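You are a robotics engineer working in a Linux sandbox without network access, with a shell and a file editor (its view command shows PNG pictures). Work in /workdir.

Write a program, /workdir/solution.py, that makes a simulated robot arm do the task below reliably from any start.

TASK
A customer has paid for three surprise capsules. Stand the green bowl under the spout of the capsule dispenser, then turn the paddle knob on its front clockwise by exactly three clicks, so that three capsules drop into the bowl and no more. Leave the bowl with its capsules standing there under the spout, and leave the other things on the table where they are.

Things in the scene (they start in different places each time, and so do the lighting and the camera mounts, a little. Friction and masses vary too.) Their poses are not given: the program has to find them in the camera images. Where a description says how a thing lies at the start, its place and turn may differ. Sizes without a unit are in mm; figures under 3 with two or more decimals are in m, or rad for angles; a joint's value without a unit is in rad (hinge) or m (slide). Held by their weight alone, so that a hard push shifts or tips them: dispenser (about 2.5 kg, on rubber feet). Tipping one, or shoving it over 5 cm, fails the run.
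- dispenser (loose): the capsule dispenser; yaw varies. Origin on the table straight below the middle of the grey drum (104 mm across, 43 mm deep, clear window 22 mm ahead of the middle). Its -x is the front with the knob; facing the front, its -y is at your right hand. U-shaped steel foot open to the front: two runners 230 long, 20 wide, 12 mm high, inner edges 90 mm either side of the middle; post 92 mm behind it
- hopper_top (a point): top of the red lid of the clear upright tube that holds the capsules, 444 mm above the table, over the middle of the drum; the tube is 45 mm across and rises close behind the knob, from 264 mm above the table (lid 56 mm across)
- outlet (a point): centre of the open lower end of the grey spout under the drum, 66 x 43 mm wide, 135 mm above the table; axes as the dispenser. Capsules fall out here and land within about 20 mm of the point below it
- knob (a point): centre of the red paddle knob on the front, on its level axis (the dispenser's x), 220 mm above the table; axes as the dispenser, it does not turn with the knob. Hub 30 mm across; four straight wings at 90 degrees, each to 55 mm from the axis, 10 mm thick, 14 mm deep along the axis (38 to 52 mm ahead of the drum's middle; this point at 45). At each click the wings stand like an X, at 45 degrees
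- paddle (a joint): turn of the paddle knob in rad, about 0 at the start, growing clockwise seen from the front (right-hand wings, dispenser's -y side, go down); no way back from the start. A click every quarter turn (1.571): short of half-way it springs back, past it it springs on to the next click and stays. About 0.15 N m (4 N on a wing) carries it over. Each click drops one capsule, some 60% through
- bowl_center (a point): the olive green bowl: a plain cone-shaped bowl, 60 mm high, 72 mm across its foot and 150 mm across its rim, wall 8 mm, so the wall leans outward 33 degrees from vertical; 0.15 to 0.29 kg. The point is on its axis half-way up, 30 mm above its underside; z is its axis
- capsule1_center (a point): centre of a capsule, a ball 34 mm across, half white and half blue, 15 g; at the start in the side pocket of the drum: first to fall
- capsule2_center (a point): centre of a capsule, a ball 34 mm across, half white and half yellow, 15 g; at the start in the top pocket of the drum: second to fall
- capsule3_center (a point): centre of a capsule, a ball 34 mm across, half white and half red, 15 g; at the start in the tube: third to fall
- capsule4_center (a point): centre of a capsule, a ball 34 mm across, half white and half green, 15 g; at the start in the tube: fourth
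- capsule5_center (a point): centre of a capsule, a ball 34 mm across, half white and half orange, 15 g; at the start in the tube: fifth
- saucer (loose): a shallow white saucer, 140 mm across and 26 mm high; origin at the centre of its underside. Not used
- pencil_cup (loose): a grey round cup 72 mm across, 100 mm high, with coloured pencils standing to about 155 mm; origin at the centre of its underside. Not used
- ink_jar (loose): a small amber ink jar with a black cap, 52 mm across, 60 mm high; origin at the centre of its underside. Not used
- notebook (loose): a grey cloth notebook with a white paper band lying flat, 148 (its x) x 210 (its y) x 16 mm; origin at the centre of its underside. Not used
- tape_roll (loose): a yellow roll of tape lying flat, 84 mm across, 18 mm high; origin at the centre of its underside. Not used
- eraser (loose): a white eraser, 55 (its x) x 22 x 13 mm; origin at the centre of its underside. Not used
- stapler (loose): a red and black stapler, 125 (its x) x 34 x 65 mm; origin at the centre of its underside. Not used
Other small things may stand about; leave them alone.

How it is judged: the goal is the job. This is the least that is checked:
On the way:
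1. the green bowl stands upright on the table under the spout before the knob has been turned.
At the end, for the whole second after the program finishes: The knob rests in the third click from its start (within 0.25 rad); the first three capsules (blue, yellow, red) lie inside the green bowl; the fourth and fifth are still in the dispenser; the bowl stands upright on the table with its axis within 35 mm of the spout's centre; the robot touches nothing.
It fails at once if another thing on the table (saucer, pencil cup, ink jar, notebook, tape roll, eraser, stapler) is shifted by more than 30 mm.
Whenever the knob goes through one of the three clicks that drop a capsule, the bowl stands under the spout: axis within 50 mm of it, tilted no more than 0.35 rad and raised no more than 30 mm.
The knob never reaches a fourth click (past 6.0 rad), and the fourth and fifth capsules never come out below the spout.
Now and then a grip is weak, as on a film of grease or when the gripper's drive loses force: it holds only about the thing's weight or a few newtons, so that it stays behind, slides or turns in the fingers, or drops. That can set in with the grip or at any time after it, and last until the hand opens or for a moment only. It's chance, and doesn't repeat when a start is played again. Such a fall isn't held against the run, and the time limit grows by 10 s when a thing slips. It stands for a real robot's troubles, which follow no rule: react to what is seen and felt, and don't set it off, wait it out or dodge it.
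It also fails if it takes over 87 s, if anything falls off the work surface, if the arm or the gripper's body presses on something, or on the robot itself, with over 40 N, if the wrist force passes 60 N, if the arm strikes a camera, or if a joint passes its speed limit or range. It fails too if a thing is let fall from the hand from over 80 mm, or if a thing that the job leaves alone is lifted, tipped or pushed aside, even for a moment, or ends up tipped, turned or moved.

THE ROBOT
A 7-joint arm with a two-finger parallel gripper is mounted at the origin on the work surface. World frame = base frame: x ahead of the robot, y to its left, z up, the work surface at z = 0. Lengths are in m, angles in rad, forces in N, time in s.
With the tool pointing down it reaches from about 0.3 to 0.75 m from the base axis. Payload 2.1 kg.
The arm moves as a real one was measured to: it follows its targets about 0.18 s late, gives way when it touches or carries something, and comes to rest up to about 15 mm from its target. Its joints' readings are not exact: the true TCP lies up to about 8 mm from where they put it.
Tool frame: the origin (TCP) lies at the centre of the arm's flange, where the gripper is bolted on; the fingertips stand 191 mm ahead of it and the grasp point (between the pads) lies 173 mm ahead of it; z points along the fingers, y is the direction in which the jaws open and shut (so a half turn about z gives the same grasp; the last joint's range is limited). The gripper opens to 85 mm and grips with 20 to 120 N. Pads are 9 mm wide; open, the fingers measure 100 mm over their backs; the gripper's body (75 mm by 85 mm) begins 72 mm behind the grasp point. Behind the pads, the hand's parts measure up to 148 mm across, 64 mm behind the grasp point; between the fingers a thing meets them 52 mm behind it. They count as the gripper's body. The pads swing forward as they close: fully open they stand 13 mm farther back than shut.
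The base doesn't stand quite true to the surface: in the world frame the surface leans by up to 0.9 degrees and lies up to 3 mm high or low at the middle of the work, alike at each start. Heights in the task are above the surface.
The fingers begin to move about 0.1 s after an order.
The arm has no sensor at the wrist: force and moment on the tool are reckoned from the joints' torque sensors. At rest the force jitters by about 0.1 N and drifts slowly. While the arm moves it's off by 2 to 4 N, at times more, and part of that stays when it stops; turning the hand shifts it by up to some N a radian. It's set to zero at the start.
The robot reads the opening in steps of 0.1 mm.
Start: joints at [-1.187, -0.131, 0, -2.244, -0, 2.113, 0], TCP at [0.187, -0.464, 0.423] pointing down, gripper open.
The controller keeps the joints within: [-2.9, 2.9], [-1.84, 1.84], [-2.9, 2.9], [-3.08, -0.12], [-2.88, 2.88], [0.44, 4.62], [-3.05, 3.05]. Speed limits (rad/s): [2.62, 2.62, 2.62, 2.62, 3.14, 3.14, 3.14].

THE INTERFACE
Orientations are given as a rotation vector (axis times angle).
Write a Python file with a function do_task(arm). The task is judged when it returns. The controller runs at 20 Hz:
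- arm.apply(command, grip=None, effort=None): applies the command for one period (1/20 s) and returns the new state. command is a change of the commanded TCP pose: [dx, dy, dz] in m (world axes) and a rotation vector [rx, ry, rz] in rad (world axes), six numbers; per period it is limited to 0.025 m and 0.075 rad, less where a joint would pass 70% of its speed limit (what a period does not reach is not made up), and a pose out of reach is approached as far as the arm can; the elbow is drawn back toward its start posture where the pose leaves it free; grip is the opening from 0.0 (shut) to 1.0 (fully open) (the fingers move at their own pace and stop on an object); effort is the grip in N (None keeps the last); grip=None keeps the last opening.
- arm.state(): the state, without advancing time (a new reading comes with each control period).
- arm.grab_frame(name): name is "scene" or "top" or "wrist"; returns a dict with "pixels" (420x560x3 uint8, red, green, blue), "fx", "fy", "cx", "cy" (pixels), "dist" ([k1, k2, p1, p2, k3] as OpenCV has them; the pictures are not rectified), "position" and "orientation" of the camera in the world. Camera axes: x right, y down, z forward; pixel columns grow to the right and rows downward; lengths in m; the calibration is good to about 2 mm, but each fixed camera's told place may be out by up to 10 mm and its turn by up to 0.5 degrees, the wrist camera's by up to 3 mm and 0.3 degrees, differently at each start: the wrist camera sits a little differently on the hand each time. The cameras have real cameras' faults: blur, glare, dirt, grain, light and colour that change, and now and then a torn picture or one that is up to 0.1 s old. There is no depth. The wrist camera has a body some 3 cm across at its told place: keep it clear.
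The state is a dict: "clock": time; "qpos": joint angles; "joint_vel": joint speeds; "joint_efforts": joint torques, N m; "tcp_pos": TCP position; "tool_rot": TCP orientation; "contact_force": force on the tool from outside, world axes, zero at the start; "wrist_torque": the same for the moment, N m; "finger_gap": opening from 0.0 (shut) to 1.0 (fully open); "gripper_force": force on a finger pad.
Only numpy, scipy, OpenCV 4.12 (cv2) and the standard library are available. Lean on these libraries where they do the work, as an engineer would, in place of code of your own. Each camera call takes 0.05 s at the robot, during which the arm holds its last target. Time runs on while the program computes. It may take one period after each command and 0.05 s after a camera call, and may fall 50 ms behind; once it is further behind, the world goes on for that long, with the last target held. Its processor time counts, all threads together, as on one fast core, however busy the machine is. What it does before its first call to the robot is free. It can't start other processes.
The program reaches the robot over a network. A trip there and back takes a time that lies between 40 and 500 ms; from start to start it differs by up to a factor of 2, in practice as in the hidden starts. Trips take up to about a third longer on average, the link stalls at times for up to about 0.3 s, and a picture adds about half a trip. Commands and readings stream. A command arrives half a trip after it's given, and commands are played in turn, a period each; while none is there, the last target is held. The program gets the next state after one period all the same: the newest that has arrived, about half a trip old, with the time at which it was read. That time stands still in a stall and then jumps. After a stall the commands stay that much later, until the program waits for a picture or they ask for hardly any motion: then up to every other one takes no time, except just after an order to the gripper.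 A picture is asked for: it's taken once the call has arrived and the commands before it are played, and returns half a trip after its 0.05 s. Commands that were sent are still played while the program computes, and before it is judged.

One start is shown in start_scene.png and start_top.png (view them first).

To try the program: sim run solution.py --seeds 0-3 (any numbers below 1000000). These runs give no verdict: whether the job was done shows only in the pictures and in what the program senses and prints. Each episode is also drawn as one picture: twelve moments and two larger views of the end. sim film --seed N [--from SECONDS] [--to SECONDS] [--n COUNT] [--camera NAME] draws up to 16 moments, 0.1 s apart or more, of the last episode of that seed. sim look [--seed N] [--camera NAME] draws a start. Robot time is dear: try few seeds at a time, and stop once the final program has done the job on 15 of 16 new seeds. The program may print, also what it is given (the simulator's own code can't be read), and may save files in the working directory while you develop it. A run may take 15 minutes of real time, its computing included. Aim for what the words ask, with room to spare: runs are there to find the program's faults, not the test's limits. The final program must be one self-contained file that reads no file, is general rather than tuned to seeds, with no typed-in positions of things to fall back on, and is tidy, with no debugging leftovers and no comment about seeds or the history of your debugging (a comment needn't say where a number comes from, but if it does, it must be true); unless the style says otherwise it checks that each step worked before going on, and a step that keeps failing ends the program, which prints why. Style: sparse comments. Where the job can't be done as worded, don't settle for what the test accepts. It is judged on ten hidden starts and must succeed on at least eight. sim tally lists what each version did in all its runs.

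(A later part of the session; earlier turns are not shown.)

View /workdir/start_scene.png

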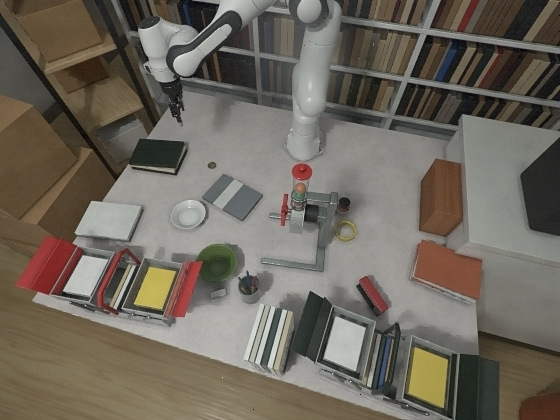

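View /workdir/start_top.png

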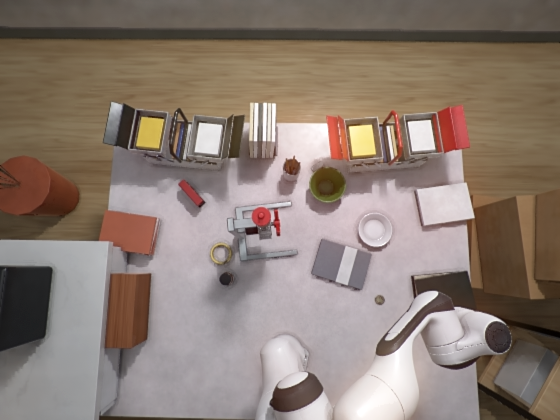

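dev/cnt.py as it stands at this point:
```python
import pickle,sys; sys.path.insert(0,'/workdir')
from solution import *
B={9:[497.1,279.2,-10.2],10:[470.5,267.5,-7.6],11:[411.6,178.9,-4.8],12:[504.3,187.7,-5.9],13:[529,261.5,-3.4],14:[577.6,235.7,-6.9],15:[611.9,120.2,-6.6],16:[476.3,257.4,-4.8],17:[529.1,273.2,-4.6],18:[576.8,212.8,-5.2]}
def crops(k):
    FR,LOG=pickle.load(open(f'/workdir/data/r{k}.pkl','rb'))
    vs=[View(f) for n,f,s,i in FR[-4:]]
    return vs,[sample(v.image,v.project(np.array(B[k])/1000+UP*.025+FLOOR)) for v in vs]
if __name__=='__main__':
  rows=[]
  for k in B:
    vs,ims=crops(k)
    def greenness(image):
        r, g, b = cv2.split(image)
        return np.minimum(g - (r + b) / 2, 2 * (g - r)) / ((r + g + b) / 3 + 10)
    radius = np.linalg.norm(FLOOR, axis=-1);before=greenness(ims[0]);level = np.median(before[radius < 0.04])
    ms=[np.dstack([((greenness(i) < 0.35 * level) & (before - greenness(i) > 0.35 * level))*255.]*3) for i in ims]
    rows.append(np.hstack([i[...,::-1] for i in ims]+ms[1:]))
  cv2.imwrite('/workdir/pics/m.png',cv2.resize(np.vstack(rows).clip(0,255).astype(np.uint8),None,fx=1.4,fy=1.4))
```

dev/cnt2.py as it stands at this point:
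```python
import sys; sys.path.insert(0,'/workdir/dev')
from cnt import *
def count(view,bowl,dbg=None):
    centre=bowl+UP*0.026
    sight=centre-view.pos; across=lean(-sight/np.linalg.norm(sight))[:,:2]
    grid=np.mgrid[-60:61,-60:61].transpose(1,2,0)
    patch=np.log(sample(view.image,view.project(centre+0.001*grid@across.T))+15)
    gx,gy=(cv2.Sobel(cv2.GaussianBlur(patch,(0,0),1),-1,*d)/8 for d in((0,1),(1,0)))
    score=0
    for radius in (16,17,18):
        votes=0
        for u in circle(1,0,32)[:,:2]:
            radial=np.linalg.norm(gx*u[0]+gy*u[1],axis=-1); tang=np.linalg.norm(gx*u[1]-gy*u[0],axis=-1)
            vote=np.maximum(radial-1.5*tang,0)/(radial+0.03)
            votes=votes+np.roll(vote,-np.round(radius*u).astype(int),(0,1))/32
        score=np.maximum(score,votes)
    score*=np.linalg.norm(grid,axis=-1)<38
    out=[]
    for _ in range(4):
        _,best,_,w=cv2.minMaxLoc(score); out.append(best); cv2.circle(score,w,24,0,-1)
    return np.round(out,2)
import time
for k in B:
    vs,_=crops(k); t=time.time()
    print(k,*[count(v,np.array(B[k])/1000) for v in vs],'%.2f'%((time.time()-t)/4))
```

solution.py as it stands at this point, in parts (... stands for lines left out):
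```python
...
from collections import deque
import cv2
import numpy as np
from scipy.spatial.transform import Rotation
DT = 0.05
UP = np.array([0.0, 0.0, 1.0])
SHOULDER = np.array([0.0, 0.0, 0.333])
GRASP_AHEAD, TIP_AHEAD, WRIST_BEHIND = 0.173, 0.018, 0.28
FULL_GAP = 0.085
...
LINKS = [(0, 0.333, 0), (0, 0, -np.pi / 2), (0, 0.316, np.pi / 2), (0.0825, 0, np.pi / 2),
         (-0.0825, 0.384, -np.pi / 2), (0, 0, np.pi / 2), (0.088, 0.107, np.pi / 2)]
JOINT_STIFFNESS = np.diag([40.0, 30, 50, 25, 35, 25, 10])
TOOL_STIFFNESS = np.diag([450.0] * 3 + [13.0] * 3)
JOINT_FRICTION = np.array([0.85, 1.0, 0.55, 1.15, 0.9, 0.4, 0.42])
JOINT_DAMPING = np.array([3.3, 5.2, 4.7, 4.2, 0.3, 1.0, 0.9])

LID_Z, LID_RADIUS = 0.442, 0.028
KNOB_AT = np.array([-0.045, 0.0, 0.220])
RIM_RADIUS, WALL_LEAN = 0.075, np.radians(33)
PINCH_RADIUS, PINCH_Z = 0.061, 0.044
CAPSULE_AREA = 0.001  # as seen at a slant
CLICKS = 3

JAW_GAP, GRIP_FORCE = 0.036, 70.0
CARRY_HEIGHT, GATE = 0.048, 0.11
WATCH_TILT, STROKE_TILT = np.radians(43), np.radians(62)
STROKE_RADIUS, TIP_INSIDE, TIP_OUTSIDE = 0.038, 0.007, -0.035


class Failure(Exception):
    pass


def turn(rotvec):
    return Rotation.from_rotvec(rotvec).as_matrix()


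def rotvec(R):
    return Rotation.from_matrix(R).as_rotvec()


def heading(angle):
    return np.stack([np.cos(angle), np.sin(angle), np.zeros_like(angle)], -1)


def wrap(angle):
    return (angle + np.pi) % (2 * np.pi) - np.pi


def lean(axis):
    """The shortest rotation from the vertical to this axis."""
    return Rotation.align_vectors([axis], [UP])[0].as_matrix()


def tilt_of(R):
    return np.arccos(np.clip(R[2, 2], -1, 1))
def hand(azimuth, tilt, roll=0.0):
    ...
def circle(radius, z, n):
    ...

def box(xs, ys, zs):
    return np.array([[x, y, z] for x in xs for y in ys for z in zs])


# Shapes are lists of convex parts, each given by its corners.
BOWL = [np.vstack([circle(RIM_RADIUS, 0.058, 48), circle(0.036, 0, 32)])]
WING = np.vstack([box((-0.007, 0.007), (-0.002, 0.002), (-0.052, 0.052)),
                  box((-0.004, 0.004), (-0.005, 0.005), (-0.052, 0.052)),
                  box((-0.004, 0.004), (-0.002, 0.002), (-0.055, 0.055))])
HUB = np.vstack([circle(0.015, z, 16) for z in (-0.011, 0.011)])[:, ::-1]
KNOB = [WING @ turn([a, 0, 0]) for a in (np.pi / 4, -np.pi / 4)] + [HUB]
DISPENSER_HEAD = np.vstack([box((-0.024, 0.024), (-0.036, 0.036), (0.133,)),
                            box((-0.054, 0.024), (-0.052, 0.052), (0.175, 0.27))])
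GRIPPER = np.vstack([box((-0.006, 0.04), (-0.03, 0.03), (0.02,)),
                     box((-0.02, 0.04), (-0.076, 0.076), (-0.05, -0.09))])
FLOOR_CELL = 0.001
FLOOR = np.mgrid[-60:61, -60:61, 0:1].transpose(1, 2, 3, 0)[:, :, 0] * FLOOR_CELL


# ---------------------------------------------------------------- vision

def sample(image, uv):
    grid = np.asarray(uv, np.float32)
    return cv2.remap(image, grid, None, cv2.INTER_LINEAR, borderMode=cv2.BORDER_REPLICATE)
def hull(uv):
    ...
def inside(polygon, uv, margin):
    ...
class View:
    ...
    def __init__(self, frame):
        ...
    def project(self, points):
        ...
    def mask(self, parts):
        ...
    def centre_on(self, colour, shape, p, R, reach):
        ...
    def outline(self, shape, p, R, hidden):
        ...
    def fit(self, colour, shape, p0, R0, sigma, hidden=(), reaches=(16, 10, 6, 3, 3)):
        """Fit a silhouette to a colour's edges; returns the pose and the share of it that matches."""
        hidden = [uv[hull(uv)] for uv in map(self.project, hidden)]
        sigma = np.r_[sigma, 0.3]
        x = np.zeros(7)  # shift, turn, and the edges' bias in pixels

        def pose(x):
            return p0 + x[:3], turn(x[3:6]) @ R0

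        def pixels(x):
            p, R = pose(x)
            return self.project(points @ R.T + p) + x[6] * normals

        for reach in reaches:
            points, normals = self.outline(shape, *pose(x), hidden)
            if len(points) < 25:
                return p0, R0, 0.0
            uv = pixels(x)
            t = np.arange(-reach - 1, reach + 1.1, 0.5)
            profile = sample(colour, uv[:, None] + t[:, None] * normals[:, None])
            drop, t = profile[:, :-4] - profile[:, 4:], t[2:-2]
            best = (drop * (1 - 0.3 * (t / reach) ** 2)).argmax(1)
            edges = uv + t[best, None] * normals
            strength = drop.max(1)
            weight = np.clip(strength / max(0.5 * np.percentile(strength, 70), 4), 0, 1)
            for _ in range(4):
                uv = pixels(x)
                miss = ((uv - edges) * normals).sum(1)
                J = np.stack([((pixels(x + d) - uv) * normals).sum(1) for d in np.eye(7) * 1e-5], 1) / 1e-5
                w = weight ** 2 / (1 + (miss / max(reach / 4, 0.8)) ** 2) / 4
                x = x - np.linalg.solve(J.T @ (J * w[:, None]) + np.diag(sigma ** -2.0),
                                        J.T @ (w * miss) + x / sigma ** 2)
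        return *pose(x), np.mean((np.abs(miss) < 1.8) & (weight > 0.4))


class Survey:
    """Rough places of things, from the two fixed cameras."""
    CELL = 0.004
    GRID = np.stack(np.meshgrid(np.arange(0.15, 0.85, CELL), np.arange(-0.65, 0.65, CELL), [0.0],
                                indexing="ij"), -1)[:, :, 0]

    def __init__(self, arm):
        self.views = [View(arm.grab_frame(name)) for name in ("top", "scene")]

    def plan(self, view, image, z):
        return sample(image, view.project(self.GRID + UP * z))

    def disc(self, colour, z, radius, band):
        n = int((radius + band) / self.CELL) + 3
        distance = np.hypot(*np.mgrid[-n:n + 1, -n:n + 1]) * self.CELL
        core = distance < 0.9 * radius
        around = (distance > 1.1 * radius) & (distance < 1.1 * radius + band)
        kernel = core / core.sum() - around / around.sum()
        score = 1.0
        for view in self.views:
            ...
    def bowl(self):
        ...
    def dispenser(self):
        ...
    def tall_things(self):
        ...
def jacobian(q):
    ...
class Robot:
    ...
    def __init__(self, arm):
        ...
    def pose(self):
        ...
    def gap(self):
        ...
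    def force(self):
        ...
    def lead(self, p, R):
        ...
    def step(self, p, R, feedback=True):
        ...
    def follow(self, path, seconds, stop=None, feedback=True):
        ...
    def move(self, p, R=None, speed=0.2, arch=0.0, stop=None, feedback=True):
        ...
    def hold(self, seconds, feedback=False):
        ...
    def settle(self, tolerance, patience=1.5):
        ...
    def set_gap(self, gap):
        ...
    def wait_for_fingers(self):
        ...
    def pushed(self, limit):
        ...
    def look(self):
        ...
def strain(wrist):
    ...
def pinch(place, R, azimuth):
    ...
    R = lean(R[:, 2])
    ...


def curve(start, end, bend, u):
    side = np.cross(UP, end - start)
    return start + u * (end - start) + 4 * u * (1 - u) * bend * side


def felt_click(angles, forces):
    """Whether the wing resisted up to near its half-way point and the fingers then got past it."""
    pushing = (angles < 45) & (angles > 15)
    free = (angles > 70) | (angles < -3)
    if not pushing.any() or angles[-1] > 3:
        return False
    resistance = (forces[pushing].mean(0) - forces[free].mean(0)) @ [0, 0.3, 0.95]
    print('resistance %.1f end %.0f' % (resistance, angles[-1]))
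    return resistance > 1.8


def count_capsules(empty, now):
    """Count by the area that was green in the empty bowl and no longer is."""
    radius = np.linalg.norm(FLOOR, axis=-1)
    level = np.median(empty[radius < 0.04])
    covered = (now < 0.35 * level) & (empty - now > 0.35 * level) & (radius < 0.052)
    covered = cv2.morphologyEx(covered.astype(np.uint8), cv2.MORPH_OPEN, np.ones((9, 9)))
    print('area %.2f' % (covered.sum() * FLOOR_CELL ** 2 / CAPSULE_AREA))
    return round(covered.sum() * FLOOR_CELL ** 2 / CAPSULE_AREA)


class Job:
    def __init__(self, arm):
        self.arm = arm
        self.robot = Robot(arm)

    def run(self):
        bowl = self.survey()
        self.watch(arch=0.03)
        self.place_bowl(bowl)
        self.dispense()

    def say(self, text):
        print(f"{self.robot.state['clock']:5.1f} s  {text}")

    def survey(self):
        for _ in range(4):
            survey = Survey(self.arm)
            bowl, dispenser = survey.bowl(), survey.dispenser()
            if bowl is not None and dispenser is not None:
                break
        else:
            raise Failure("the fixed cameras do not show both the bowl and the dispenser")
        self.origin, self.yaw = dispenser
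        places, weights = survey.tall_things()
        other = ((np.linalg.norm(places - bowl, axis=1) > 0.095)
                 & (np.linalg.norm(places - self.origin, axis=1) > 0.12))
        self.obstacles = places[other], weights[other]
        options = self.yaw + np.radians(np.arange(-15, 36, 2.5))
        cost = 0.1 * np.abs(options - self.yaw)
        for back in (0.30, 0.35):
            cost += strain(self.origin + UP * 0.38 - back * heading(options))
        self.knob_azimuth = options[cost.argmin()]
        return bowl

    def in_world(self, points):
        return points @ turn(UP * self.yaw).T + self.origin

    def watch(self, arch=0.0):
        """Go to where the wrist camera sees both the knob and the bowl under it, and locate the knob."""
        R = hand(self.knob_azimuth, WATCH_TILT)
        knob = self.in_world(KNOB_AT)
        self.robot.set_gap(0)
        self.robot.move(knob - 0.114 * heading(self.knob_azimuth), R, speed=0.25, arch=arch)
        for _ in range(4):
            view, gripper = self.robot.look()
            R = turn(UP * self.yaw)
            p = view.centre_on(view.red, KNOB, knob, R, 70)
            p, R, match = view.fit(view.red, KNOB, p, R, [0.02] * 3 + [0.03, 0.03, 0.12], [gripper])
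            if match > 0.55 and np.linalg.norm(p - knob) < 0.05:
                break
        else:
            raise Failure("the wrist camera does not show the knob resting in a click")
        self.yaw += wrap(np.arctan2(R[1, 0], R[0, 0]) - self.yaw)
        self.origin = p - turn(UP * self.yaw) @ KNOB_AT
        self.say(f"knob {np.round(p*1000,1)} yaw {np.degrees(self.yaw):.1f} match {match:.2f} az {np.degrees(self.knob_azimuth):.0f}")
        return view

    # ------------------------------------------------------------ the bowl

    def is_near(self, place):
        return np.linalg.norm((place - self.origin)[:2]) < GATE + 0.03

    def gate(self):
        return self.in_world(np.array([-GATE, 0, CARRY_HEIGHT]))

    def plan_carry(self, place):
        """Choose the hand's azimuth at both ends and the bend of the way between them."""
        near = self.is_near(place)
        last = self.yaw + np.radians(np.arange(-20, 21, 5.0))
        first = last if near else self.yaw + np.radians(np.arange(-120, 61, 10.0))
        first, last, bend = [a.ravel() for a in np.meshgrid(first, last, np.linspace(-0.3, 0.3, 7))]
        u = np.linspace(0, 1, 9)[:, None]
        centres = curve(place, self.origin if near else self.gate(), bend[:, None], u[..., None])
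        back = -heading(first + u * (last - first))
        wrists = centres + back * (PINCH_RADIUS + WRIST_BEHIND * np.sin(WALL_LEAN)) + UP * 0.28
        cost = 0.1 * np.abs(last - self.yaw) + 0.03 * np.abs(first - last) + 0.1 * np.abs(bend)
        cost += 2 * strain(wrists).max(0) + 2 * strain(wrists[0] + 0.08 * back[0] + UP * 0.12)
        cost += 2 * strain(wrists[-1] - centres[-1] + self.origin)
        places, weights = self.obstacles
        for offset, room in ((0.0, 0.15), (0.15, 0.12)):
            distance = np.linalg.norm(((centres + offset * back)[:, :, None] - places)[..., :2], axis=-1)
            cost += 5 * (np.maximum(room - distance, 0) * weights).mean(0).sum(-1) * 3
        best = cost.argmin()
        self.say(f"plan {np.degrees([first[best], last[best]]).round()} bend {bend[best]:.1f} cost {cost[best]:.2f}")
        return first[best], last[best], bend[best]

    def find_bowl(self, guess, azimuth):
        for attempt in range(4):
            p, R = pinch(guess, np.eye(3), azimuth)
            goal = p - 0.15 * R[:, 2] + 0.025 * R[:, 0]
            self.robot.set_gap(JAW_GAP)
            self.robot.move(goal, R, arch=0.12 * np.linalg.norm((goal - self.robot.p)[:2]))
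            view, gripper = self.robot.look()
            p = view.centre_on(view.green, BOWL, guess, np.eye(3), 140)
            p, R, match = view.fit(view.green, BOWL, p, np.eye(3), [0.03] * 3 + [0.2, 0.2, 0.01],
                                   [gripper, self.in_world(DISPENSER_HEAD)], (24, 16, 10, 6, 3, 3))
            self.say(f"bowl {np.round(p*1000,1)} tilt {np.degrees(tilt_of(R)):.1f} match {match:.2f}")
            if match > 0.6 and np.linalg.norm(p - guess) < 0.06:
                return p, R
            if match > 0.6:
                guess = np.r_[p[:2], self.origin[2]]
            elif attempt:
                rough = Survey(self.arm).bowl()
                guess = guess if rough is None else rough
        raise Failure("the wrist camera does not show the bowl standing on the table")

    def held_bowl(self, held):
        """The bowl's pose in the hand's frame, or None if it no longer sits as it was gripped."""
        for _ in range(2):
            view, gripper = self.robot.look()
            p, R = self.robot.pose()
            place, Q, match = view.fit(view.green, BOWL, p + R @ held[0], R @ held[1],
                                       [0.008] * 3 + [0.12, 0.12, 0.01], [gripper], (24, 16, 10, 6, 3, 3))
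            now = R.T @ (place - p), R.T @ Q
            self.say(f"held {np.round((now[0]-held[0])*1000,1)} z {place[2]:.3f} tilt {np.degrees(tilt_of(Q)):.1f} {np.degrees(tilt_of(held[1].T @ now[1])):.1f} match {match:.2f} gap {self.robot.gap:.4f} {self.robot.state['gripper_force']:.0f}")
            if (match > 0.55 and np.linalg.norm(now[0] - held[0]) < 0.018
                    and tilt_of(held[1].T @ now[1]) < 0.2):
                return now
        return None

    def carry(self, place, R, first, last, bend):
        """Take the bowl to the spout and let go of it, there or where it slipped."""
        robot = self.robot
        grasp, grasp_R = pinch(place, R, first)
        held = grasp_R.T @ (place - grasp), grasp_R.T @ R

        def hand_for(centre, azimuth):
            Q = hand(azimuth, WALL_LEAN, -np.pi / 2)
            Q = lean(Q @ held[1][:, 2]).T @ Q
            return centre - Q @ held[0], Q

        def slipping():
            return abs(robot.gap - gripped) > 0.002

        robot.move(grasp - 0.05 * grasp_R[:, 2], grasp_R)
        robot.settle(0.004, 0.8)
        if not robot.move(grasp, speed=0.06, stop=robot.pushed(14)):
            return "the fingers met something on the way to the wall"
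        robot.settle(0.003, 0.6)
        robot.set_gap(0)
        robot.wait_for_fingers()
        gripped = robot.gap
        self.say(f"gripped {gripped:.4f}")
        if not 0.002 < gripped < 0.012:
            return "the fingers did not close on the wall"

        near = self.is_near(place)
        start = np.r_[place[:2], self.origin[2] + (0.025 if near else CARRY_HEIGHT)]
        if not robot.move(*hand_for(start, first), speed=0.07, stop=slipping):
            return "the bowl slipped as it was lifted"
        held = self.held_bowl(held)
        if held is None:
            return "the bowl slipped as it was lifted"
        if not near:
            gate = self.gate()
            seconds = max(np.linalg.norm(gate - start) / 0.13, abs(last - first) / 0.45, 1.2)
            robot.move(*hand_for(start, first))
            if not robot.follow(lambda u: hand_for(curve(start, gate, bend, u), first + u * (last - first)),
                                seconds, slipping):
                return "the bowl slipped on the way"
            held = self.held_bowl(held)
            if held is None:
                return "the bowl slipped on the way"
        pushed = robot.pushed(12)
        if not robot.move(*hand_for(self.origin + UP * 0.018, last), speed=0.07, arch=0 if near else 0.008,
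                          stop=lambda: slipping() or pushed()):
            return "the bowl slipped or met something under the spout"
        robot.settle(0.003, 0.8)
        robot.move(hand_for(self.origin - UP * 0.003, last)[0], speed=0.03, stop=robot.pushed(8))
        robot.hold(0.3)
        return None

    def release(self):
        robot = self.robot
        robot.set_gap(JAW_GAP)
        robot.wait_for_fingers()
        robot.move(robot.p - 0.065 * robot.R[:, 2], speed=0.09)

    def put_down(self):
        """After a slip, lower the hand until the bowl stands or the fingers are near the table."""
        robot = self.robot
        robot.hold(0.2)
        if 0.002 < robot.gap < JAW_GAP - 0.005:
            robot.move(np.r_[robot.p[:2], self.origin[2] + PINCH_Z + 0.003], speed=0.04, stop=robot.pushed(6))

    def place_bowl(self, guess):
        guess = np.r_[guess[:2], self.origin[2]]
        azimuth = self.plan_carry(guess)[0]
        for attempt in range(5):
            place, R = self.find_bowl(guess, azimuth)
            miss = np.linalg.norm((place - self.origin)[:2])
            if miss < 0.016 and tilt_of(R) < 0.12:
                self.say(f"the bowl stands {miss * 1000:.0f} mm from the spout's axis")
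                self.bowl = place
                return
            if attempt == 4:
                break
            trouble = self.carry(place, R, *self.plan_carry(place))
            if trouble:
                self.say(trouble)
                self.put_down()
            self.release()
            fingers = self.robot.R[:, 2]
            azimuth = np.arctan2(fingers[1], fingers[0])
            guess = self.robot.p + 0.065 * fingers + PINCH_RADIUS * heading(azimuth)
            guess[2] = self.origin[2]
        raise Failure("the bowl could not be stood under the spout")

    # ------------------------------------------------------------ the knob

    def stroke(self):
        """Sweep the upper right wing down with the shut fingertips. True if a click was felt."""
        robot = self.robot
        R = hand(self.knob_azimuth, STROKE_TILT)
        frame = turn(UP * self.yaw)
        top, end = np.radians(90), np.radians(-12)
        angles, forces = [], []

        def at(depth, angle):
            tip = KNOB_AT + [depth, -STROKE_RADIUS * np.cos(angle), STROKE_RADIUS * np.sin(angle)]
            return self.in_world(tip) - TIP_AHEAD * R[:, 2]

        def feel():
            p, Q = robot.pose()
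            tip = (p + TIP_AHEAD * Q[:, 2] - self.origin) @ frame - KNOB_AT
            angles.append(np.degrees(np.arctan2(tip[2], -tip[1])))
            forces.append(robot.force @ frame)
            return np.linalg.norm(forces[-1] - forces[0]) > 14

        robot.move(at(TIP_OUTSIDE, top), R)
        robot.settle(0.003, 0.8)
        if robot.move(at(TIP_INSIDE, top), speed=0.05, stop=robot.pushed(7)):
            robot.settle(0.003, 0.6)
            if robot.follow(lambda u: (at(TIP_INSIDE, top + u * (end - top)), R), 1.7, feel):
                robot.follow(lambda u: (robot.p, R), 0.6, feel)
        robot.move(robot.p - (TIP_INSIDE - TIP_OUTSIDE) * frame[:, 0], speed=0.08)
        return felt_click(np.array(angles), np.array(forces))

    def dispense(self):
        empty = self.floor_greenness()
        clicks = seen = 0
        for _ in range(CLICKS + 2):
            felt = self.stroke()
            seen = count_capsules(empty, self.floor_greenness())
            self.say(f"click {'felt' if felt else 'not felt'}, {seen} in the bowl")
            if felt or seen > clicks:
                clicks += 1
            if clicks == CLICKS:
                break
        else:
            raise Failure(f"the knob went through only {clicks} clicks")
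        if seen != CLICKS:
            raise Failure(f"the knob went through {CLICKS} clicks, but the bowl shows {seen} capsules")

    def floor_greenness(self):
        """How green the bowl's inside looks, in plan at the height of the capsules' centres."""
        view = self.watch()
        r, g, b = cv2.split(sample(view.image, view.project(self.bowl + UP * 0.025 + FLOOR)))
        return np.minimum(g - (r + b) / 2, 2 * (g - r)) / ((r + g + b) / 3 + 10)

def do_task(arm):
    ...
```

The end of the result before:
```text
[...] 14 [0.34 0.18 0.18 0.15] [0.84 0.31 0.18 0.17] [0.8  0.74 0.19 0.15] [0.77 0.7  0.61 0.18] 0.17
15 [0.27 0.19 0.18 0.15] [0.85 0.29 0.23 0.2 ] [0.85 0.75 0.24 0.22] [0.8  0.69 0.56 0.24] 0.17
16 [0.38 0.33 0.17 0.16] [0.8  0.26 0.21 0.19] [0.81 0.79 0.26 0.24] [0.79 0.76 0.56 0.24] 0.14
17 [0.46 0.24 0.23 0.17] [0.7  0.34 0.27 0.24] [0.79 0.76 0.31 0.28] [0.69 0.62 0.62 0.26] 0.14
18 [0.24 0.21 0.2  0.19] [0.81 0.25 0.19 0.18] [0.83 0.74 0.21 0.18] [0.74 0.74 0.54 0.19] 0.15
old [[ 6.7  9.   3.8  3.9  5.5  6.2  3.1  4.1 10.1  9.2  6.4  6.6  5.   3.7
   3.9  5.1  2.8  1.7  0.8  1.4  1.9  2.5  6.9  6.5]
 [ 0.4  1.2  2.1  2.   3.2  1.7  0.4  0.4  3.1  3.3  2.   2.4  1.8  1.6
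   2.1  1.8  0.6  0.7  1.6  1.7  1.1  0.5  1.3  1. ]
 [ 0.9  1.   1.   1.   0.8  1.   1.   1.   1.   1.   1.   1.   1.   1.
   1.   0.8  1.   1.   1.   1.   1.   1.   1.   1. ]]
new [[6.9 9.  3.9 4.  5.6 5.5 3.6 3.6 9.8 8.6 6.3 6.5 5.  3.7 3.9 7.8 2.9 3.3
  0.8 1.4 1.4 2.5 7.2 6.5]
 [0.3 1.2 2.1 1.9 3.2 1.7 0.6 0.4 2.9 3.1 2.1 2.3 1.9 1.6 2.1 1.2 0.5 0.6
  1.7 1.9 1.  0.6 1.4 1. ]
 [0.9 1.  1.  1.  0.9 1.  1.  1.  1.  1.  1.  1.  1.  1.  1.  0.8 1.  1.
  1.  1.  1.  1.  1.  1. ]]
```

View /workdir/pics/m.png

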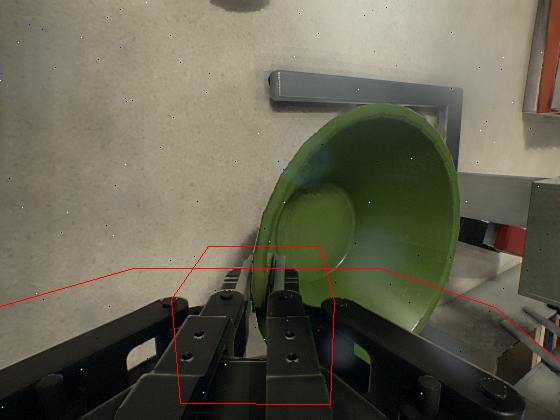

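```bash
cd /workdir; cat > dev/cnt2.py <<'E'
import sys; sys.path.insert(0,'/workdir/dev')
from cnt import *
def count(view,bowl,a,b,c):
    centre=bowl+UP*0.026
    sight=view.pos-centre; across=lean(sight)[:,:2]
    grid=np.mgrid[-60:61,-60:61].transpose(1,2,0)
    patch=np.log(sample(view.image,view.project(centre+0.001*grid@across.T))+15)
    gx,gy=(cv2.Sobel(cv2.GaussianBlur(patch,(0,0),1),-1,*d)/8 for d in((0,1),(1,0)))
    score=0
    for u in circle(1,0,32)[:16,:2]:
        radial=np.linalg.norm(gx*u[0]+gy*u[1],axis=-1); tang=np.linalg.norm(gx*u[1]-gy*u[0],axis=-1)
        vote=np.maximum(radial-a*tang,0)/(radial+b)
        if c: vote=cv2.dilate(vote,np.ones((c,c)))
        o=np.round(17*u).astype(int)
        score=score+np.sqrt(np.roll(vote,o,(0,1))*np.roll(vote,-o,(0,1)))/16
    score*=np.linalg.norm(grid,axis=-1)<38
    out=[]
    for _ in range(4):
        _,best,_,w=cv2.minMaxLoc(score); out.append(best); cv2.circle(score,w,24,0,-1)
    return np.round(out,2)
V={k:crops(k)[0] for k in B}
for a,b,c in[(1.5,.03,0),(1.5,.03,3),(1.5,.06,3),(2.5,.03,3),(2.5,.06,3),(2.5,.015,3),(4,.03,3),(2.5,.03,0)]:
    T=[];F=[]
    for k in B:
        for n,v in enumerate(V[k]):
            o=count(v,np.array(B[k])/1000,a,b,c); T+=list(o[:n]); F+=list(o[n:])
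    print(a,b,c,np.sort(T)[:6],np.sort(F)[-6:])
E
python3 dev/cnt2.py
```

```text
1.5 0.03 0 [0.37 0.38 0.38 0.39 0.39 0.41] [0.25 0.27 0.27 0.27 0.3  0.33]
1.5 0.03 3 [0.52 0.55 0.55 0.57 0.58 0.58] [0.38 0.39 0.41 0.42 0.42 0.43]
1.5 0.06 3 [0.43 0.46 0.48 0.48 0.5  0.52] [0.3  0.32 0.32 0.32 0.33 0.33]
2.5 0.03 3 [0.34 0.4  0.41 0.44 0.44 0.45] [0.27 0.28 0.29 0.29 0.34 0.35]
2.5 0.06 3 [0.3  0.33 0.34 0.4  0.4  0.4 ] [0.22 0.22 0.23 0.23 0.24 0.25]
2.5 0.015 3 [0.37 0.46 0.46 0.46 0.47 0.48] [0.34 0.35 0.36 0.37 0.43 0.45]
4 0.03 3 [0.21 0.28 0.28 0.28 0.28 0.3 ] [0.2  0.21 0.21 0.22 0.23 0.26]
2.5 0.03 0 [0.19 0.21 0.25 0.26 0.27 0.27] [0.15 0.15 0.17 0.18 0.2  0.23]
```

```bash
cd /workdir; cat > dev/clear.py <<'E'
import pickle,sys; sys.path.insert(0,'/workdir')
from solution import *
class A:
    def __init__(s,FR): s.FR=FR
    def grab_frame(s,n): return [f for m,f,_,_ in s.FR if m==n][0]
pts=np.vstack([box((-.01,.01),(-.03,.03),(.018,)),box((-.018,.018),(-.06,0,.06),(-.034,)),box((-.02,.02),(-.07,0,.07),(-.07,))]+[circle(.045,z,8) for z in(-.075,-.12,-.17,-.22)]+[circle(.06,z,8) for z in(-.25,-.3)]+[box((-.085,-.05),(-.03,.005),(-.135,))])
for k in sys.argv[1:]:
    FR,LOG=pickle.load(open(f'/workdir/data/r{k}.pkl','rb'))
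    o,w=Survey(A(FR)).tall_things(); m=(o[:,0]>.66)&(o[:,0]<.83)&(abs(o[:,1]+.04)<.08); cup=o[m][w[m].argmax()] if m.any() else np.array([.8,-.04,0])
    best=(9,0); bb=(9,0); shift=None; prev=None
    for i,(p,R,tr,s,g) in enumerate(LOG):
        Q=turn(s['tool_rot']); q=s['tcp_pos']+Q[:,2]*GRASP_AHEAD; P=pts@Q.T+q
        d=np.hypot(np.maximum(np.linalg.norm((P-cup)[:,:2],axis=1)-.045,0),np.maximum(P[:,2]-.15,0)).min(); best=min(best,(d,s['clock']))
        if s['gripper_force']>20 and s['finger_gap']>.02:
            c=q+Q[:,2]/np.linalg.norm(Q[:2,2])*.061; bb=min(bb,(np.linalg.norm((c-cup)[:2])-.111,s['clock']))
            if shift is None:
                a=LOG[i-8][3];b=LOG[i+3][3]; f=lambda s:s['tcp_pos']+turn(s['tool_rot'])[:,2]*GRASP_AHEAD; shift=Q.T@(f(b)-f(a))*1000
    F=np.array([np.linalg.norm(l[3]['contact_force']) for l in LOG])
    print(k,cup[:2].round(2),'hand %.3f @%.1f'%best,'bowl %.3f @%.1f'%bb,'close shift',shift.round(1),'Fmax %.1f @%.1f'%(F.max(),LOG[F.argmax()][3]['clock']),'qmargin %.2f'%min(min((l[3]['qpos']-[-2.9,-1.84,-2.9,-3.08,-2.88,.44,-3.05]).min(),([2.9,1.84,2.9,-.12,2.88,4.62,3.05]-l[3]['qpos']).min()) for l in LOG))
E
python3 dev/clear.py 3 4 9 10 11 12 13 14 15 16 17 18
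```

```text
3 [ 0.79 -0.06] hand 0.185 @48.4 bowl 0.167 @17.4 close shift [ 6.1 -5.   3.9] Fmax 6.1 @13.6 qmargin 0.69
4 [ 0.75 -0.03] hand 0.090 @38.1 bowl 0.114 @17.5 close shift [ 1.4 -4.6 -0.1] Fmax 18.3 @12.7 qmargin 0.73
9 [ 0.73 -0.  ] hand 0.055 @13.4 bowl 0.090 @10.6 close shift [-1.1 -0.9 -1.3] Fmax 10.8 @9.4 qmargin 0.80
10 [ 0.76 -0.06] hand 0.259 @34.7 bowl 0.198 @16.1 close shift [ 2.3 -5.6 -1.6] Fmax 18.5 @12.2 qmargin 0.28
11 [ 0.79 -0.08] hand 0.222 @11.0 bowl 0.176 @12.2 close shift [ 0.4 -3.  -0.2] Fmax 20.7 @10.9 qmargin 0.28
12 [ 0.77 -0.04] hand 0.152 @31.8 bowl 0.165 @15.4 close shift [ 1.2 -5.1 -1. ] Fmax 20.0 @11.1 qmargin 0.74
13 [ 0.77 -0.05] hand 0.187 @31.1 bowl 0.206 @12.9 close shift [ 3.9 -3.6 -1.3] Fmax 9.0 @18.8 qmargin 0.59
14 [ 0.75 -0.04] hand 0.042 @15.4 bowl 0.116 @14.5 close shift [-0.  -3.4 -1.2] Fmax 6.4 @44.1 qmargin 0.82
15 [ 0.73 -0.07] hand 0.089 @36.2 bowl 0.087 @13.8 close shift [ 2.6 -4.9  0. ] Fmax 8.2 @34.3 qmargin 0.69
16 [ 0.8  -0.08] hand 0.133 @11.2 bowl 0.131 @12.3 close shift [ 2.  -3.8 -0.8] Fmax 19.8 @11.1 qmargin 0.51
17 [ 0.73 -0.06] hand 0.075 @13.4 bowl 0.050 @11.3 close shift [ 2.3 -3.7 -0.3] Fmax 10.4 @10.8 qmargin 0.65
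18 [ 0.79 -0.04] hand 0.130 @12.3 bowl 0.076 @12.7 close shift [ 2.6 -3.4 -1.6] Fmax 8.4 @18.8 qmargin 0.77
```

```bash
cd /workdir; python3 - <<'E'
s=open('solution.py').read()
def rep(a,b):
    global s
    assert s.count(a)==1,a
    s=s.replace(a,b)
rep("PINCH_RADIUS, PINCH_Z = 0.061, 0.044","PINCH_RADIUS, PINCH_Z = 0.0585, 0.049")
rep("CAPSULE_AREA = 0.001  # as seen at a slant","CAPSULE_RADIUS_MM = 17")
rep("JAW_GAP, GRIP_FORCE = 0.036, 70.0","JAW_GAP, GRIP_FORCE = 0.032, 70.0\nWALL_GAPS = (0.002, 0.012)")
rep("CARRY_HEIGHT, GATE = 0.048, 0.11","CARRY_HEIGHT, GATE = 0.055, 0.11")
rep("= 0.038, 0.007, -0.035","= 0.040, 0.007, -0.035")
rep("""FLOOR_CELL = 0.001
FLOOR = np.mgrid[-60:61, -60:61, 0:1].transpose(1, 2, 3, 0)[:, :, 0] * FLOOR_CELL
""","")
rep("""        return *pose(x), np.mean((np.abs(miss) < 1.8) & (weight > 0.4))
""","""        return *pose(x), np.mean((np.abs(miss) < 1.8) & (weight > 0.4))

    def count_capsules(self, bowl):
        \"\"\"Count capsule-sized circles with edges on opposite sides, on the floor of the bowl.\"\"\"
        centre = bowl + UP * 0.026
        millimetres = np.mgrid[-60:61, -60:61].transpose(1, 2, 0)
        plane = centre + 0.001 * millimetres @ lean(self.pos - centre)[:, :2].T
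        patch = cv2.GaussianBlur(np.log(sample(self.image, self.project(plane)) + 15), (0, 0), 1)
        down, right = cv2.Sobel(patch, -1, 0, 1) / 8, cv2.Sobel(patch, -1, 1, 0) / 8
        score = 0.0
        for u in circle(1, 0, 32)[:16, :2]:
            radial = np.linalg.norm(down * u[0] + right * u[1], axis=-1)
            across = np.linalg.norm(down * u[1] - right * u[0], axis=-1)
            vote = cv2.dilate(np.maximum(radial - 1.5 * across, 0) / (radial + 0.06), np.ones((3, 3)))
            offset = np.round(CAPSULE_RADIUS_MM * u).astype(int)
            score = score + np.sqrt(np.roll(vote, offset, (0, 1)) * np.roll(vote, -offset, (0, 1))) / 16
        score *= np.linalg.norm(millimetres, axis=-1) < 38
        count = 0
        while score.max() > 0.39:
            cv2.circle(score, cv2.minMaxLoc(score)[3], 24, 0, -1)
            count += 1
        return count
""")
i=s.index("def felt_click")
s=s[:i]+'''def felt_click(angles, forces):
    """Whether the wing resisted up to near its half-way point and the fingers then got past it."""
    pushing = (angles < 45) & (angles > 15)
    free = (angles > 70) | (angles < -3)
    if not pushing.any() or angles[-1] > 3:
        return False
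    return (forces[pushing].mean(0) - forces[free].mean(0)) @ [0, 0.3, 0.95] > 1.5


class Job:
    def __init__(self, arm):
        self.arm = arm
        self.robot = Robot(arm)

    def run(self):
        guess = self.survey()
        self.watch(arch=0.03)
        self.dispense(self.place_bowl(guess))

    def say(self, text):
        print(f"{self.robot.state['clock']:5.1f} s  {text}")

    def in_world(self, points):
        return points @ turn(UP * self.yaw).T + self.origin

    def off_spout(self, place):
        return np.linalg.norm((place - self.origin)[:2])

    def survey(self):
        """Locate the dispenser and the tall things roughly, and return the bowl's place."""
        for _ in range(4):
            survey = Survey(self.arm)
            bowl, dispenser = survey.bowl(), survey.dispenser()
            if bowl is not None and dispenser is not None:
                break
        else:
            raise Failure("the fixed cameras do not show both the bowl and the dispenser")
        self.origin, self.yaw = dispenser
        places, weights = survey.tall_things()
        other = ((np.linalg.norm(places - bowl, axis=1) > 0.095)
                 & (np.linalg.norm(places - self.origin, axis=1) > 0.12))
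        self.obstacles = places[other], weights[other]
        return bowl

    def knob_azimuth(self):
        """As square to the knob as the arm's reach allows."""
        options = self.yaw + np.radians(np.arange(-12, 36))
        cost = 0.1 * np.abs(options - self.yaw)
        for back in (0.30, 0.35):
            cost += strain(self.origin + UP * 0.38 - back * heading(options))
        return options[cost.argmin()]

    def watch(self, arch=0.0):
        """Go to where the wrist camera sees the knob and the place under the spout, and locate the knob."""
        azimuth, knob = self.knob_azimuth(), self.in_world(KNOB_AT)
        self.robot.set_gap(0)
        self.robot.move(knob - 0.114 * heading(azimuth), hand(azimuth, WATCH_TILT), speed=0.25, arch=arch)
        for offset in (0, 0.3, -0.3, 0):
            view, gripper = self.robot.look()
            R = turn(UP * (self.yaw + offset))
            p = view.centre_on(view.red, KNOB, knob, R, 70)
            p, R, match = view.fit(view.red, KNOB, p, R, [0.02] * 3 + [0.03, 0.03, 0.12], [gripper])
            if match > 0.65 and np.linalg.norm(p - knob) < 0.05 and tilt_of(R) < 0.2:
                break
        else:
            raise Failure("the wrist camera does not show the knob resting in a click")
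        self.yaw += wrap(np.arctan2(R[1, 0], R[0, 0]) - self.yaw)
        self.origin = p - turn(UP * self.yaw) @ KNOB_AT
        return view

    # ------------------------------------------------------------ the bowl

    def gate(self):
        """The point ahead of the spout from which the bowl goes straight in."""
        return self.in_world(np.array([-GATE, 0, CARRY_HEIGHT]))

    def past_gate(self, place):
        return self.off_spout(place) < GATE + 0.02

    def plan_carry(self, place):
        """Choose the hand's azimuth at both ends and the bend of the way between them."""
        near = self.past_gate(place)
        last = self.yaw + np.radians(np.arange(-20, 21, 5.0))
        first = last if near else self.yaw + np.radians(np.arange(-120, 61, 10.0))
        first, last, bend = [a.ravel() for a in np.meshgrid(first, last, np.linspace(-0.3, 0.3, 7))]
        u = np.linspace(0, 1, 9)[:, None]
        centres = curve(place, self.origin if near else self.gate(), bend[:, None], u[..., None])
        back = -heading(first + u * (last - first))
        wrists = centres + back * (PINCH_RADIUS + WRIST_BEHIND * np.sin(WALL_LEAN)) + UP * 0.28
        cost = 0.1 * np.abs(last - self.yaw) + 0.03 * np.abs(first - last) + 0.1 * np.abs(bend)
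        cost += 2 * strain(wrists).max(0) + 2 * strain(wrists[0] + 0.08 * back[0] + UP * 0.12)
        cost += 2 * strain(wrists[-1] - centres[-1] + self.origin)
        places, weights = self.obstacles
        for behind, room in ((0.0, 0.15), (0.15, 0.12)):
            distance = np.linalg.norm(((centres + behind * back)[:, :, None] - places)[..., :2], axis=-1)
            cost += 15 * (np.maximum(room - distance, 0) * weights).mean(0).sum(-1)
        best = cost.argmin()
        return first[best], last[best], bend[best]

    def find_bowl(self, guess, azimuth):
        for attempt in range(4):
            guess = np.r_[guess[:2], self.origin[2]]
            p, R = pinch(guess, np.eye(3), azimuth)
            goal = p - 0.15 * R[:, 2] + 0.025 * R[:, 0]
            self.robot.set_gap(JAW_GAP)
            self.robot.move(goal, R, arch=0.12 * np.linalg.norm((goal - self.robot.p)[:2]))
            view, gripper = self.robot.look()
            p = view.centre_on(view.green, BOWL, guess, np.eye(3), 140)
            p, R, match = view.fit(view.green, BOWL, p, np.eye(3), [0.03] * 3 + [0.2, 0.2, 0.01],
                                   [gripper, self.in_world(DISPENSER_HEAD)], BOWL_REACHES)
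            if match > 0.6 and -0.02 < p[2] - guess[2] < 0.045 and tilt_of(R) < 0.6:
                if np.linalg.norm(p - guess) < 0.06:
                    return p, R
                guess = p
            elif attempt:
                rough = Survey(self.arm).bowl()
                guess = guess if rough is None else rough
            azimuth = self.plan_carry(guess)[0]
        raise Failure("the wrist camera does not show the bowl standing on the table")

    def held_bowl(self, held, leeway):
        """The bowl's pose in the hand's frame, or None if it has moved there by more than the leeway."""
        for _ in range(2):
            view, gripper = self.robot.look()
            p, R = self.robot.pose()
            place, Q, match = view.fit(view.green, BOWL, p + R @ held[0], R @ held[1],
                                       [0.008] * 3 + [0.12, 0.12, 0.01], [gripper], BOWL_REACHES)
            now = R.T @ (place - p), R.T @ Q
            # Only half of the rim shows, so small differences are the fit's own.
            moved = max(np.linalg.norm(now[0] - held[0]), 0.1 * tilt_of(held[1].T @ now[1]))
            if match > 0.55 and moved < leeway:
                return held if moved < 0.013 else now
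        return None

    def grip_wall(self, grasp, R):
        robot = self.robot
        robot.move(grasp - 0.05 * R[:, 2], R)
        robot.settle(0.004, 0.8)
        if not robot.move(grasp, speed=0.06, stop=robot.pushed(12)):
            raise Mishap("the fingers met something on the way to the bowl's wall")
        robot.settle(0.003, 0.6)
        robot.set_gap(0)
        robot.wait_for_fingers()
        if not WALL_GAPS[0] < robot.gap < WALL_GAPS[1]:
            raise Mishap("the fingers did not close on the bowl's wall")

    def carry(self, place, R):
        """Grip the bowl on the side away from the dispenser and stand it under the spout."""
        robot = self.robot
        first, last, bend = self.plan_carry(place)
        grasp, grasp_R = pinch(place, R, first)
        held = grasp_R.T @ (place - grasp), grasp_R.T @ R
        self.grip_wall(grasp, grasp_R)
        gripped = robot.gap

        def hand_for(centre, azimuth):
            Q = hand(azimuth, WALL_LEAN, -np.pi / 2)
            Q = lean(Q @ held[1][:, 2]).T @ Q
            return centre - Q @ held[0], Q

        def slipping():
            return not WALL_GAPS[0] < robot.gap < gripped + 0.004

        near = self.past_gate(place)
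        height = max(self.origin[2] + (0.03 if near else CARRY_HEIGHT), place[2] + (0.02 if near else 0.035))
        start, gate = np.r_[place[:2], height], self.gate()
        if not (robot.move(*hand_for(start, first), speed=0.07, stop=slipping) and self.held_bowl(held, 0.016)):
            raise Mishap("the bowl slipped as it was lifted")
        if not near:
            seconds = max(np.linalg.norm(gate - start) / 0.14, abs(last - first) / 0.45, 1.2)
            arrived = robot.follow(lambda u: hand_for(curve(start, gate, bend, u), first + u * (last - first)),
                                   seconds, slipping)
            held = arrived and self.held_bowl(held, 0.035)
            if not held:
                raise Mishap("the bowl slipped on the way")
        pushed = robot.pushed(10)
        if not robot.move(*hand_for(self.origin + UP * 0.018, last), speed=0.07,
                          stop=lambda: slipping() or pushed()):
            raise Mishap("the bowl slipped or met something on the way in")
        robot.settle(0.003, 0.8)
        robot.move(robot.p - UP * 0.021, speed=0.03, stop=robot.pushed(7))
        robot.hold(0.3)

    def put_down(self):
        """After a slip, lower whatever is still between the fingers until it stands."""
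        robot = self.robot
        robot.hold(0.3)
        if robot.grip == 0 and robot.gap > WALL_GAPS[0]:
            robot.move(np.r_[robot.p[:2], self.origin[2] + PINCH_Z + 0.003], speed=0.025,
                       stop=robot.pushed(5), feedback=False)

    def release(self):
        """Let go and back off; returns where the bowl should be and the hand's azimuth."""
        robot = self.robot
        fingers = robot.R[:, 2]
        azimuth = np.arctan2(fingers[1], fingers[0])
        guess = robot.p + PINCH_RADIUS * heading(azimuth)
        robot.set_gap(JAW_GAP)
        robot.wait_for_fingers()
        robot.move(robot.p - 0.06 * fingers, speed=0.09)
        return guess, azimuth

    def place_bowl(self, guess):
        place, R = self.find_bowl(guess, self.plan_carry(guess)[0])
        for _ in range(4):
            try:
                self.carry(place, R)
            except Mishap as mishap:
                self.say(mishap)
                self.put_down()
            place, R = self.find_bowl(*self.release())
            self.say(f"the bowl is {self.off_spout(place) * 1000:.0f} mm from the spout's axis, "
                     f"tilted {np.degrees(tilt_of(R)):.0f} degrees")
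            if self.off_spout(place) < 0.016 and tilt_of(R) < 0.12:
                return place
        raise Failure("the bowl could not be stood under the spout")

    # ------------------------------------------------------------ the knob

    def stroke(self):
        """Sweep the upper right wing down with the shut fingertips. True if a click was felt."""
        robot = self.robot
        R = hand(self.knob_azimuth(), STROKE_TILT)
        frame = turn(UP * self.yaw)
        top, end = np.radians(90), np.radians(-12)
        angles, forces = [], []

        def at(depth, angle):
            tip = KNOB_AT + [depth, -STROKE_RADIUS * np.cos(angle), STROKE_RADIUS * np.sin(angle)]
            return self.in_world(tip) - TIP_AHEAD * R[:, 2]

        def feel():
            p, Q = robot.pose()
            tip = (p + TIP_AHEAD * Q[:, 2] - self.origin) @ frame - KNOB_AT
            angles.append(np.degrees(np.arctan2(tip[2], -tip[1])))
            forces.append(robot.force @ frame)
            return np.linalg.norm(forces[-1] - forces[0]) > 14

        robot.move(at(TIP_OUTSIDE, top), R)
        robot.settle(0.003, 0.8)
        if robot.move(at(TIP_INSIDE, top), speed=0.05, stop=robot.pushed(7)):
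            robot.settle(0.003, 0.6)
            if robot.follow(lambda u: (at(TIP_INSIDE, top + u * (end - top)), R), 1.7, feel):
                robot.follow(lambda u: (robot.p, R), 0.6, feel)
        robot.move(robot.p - (TIP_INSIDE - TIP_OUTSIDE) * frame[:, 0], speed=0.08)
        return felt_click(np.array(angles), np.array(forces))

    def dispense(self, bowl):
        self.watch()
        clicks = 0
        for _ in range(CLICKS + 2):
            if self.off_spout(bowl) > 0.025:
                raise Failure("the dispenser has moved away from over the bowl")
            felt = self.stroke()
            seen = self.watch().count_capsules(bowl)
            if seen != clicks + 1:
                seen = self.watch().count_capsules(bowl)
            self.say(f"click {'felt' if felt else 'not felt'}, capsules seen in the bowl: {seen}")
            # Either sign counts, since a stroke too many cannot be taken back.
            if felt or seen > clicks:
                clicks += 1
            if clicks == CLICKS:
                break
        else:
            raise Failure(f"the knob went through only {clicks} clicks")
        if seen != CLICKS:
            raise Failure(f"the knob went through {CLICKS} clicks, but the bowl shows {seen} capsules")
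        self.say(f"done, with the bowl {self.off_spout(bowl) * 1000:.0f} mm from the spout's axis")


def do_task(arm):
    try:
        Job(arm).run()
    except Failure as failure:
        print(f"Stopped: {failure}.")
'''
rep("""class Failure(Exception):
    pass
""","""class Failure(Exception):
    \"\"\"Ends the program.\"\"\"


class Mishap(Exception):
    \"\"\"Ends one try at carrying the bowl.\"\"\"
""")
rep("""WING = np.vstack""","""BOWL_REACHES = (24, 16, 10, 6, 3, 3)  # edge search per round of the fit, in pixels
WING = np.vstack""")
rep("""def lean(axis):
    \"\"\"The shortest rotation from the vertical to this axis.\"\"\"""","""def lean(axis):
    \"\"\"The shortest rotation from the vertical to this direction.\"\"\"""")
open('solution.py','w').write(s)
E
cat >> dev/rec.py <<'E'
_fit=View.fit
def _f(self,colour,shape,p0,R0,*a):
    r=_fit(self,colour,shape,p0,R0,*a)
    print('      fit','knob' if shape is KNOB else 'bowl',(r[0]*1000).round(1),'d %.1f'%(np.linalg.norm(r[0]-p0)*1000),'tilt %.1f'%np.degrees(tilt_of(r[1])),'m %.2f'%r[2]); return r
View.fit=_f
E
cat > dev/basin.py <<'E'
import pickle,sys; sys.path.insert(0,'/workdir')
from solution import *
rng=np.random.default_rng(0)
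K={11:([400.5,147,214.4],71.8),12:([507,152.1,218.1],92.7),13:([521.5,222.9,217.7],78.9),14:([600.6,210.8,214.2],120.5),15:([591.3,87.2,218.8],61.5),9:([528.9,245.4,215.7],133.6),10:([447.6,231.9,215.3],59.7)}
for k,(p,y) in K.items():
    FR,LOG=pickle.load(open(f'/workdir/data/r{k}.pkl','rb')); n,f,s,i=FR[2]; v=View(f); p=np.array(p)/1000
    Q=turn(s['tool_rot']); g=GRIPPER@Q.T+s['tcp_pos']+Q[:,2]*GRASP_AHEAD; out=[]
    for dy in(-30,-20,-12,12,20,30):
      for _ in range(2):
        p0=p+rng.uniform(-1,1,3)*[.02,.02,.01]; R=turn(UP*np.radians(y+dy))
        q=v.centre_on(v.red,KNOB,p0,R,70); q,R,m=v.fit(v.red,KNOB,q,R,[0.02]*3+[.03,.03,.12],[g])
        out.append('%.0f/%.0f/%.2f'%(np.linalg.norm(q-p)*1000,np.degrees(np.arctan2(R[1,0],R[0,0]))-y,m))
    print(k,*out)
E
python3 dev/basin.py
```

```text
11 2/-4/0.93 1/-1/0.94 0/-0/0.94 0/-0/0.94 0/-0/0.94 0/-0/0.95 0/0/0.95 0/0/0.95 0/1/0.95 1/1/0.95 1/1/0.95 1/1/0.95
12 0/-1/0.95 0/-1/0.95 0/-0/0.95 0/-1/0.95 0/-0/0.95 0/-0/0.95 0/0/0.94 0/0/0.94 0/1/0.94 0/1/0.94 1/1/0.95 1/2/0.95
13 0/-1/0.94 0/-1/0.94 0/-0/0.94 0/-0/0.94 0/-0/0.94 0/-0/0.94 0/0/0.94 0/0/0.94 0/0/0.94 0/0/0.94 0/1/0.95 0/1/0.94
14 0/-1/0.94 1/-1/0.94 0/-0/0.94 0/-0/0.94 0/0/0.94 0/0/0.95 0/1/0.95 0/1/0.95 0/1/0.95 0/1/0.95 0/1/0.95 1/3/0.95
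15 0/-1/0.89 2/-2/0.88 0/-1/0.90 0/-1/0.89 0/-0/0.89 0/-0/0.90 0/0/0.90 0/0/0.90 0/1/0.91 0/0/0.91 2/2/0.93 2/2/0.92
9 10/-16/0.36 5/-7/0.88 0/-1/0.94 0/-1/0.94 0/-0/0.94 0/-0/0.94 0/0/0.94 0/0/0.94 0/0/0.94 0/0/0.94 5/14/0.55 3/2/0.87
10 1/-1/0.91 0/-1/0.93 1/-1/0.91 0/-0/0.92 0/-0/0.93 0/-0/0.93 0/1/0.93 0/0/0.93 1/1/0.93 1/1/0.93 2/1/0.92 1/1/0.93
```

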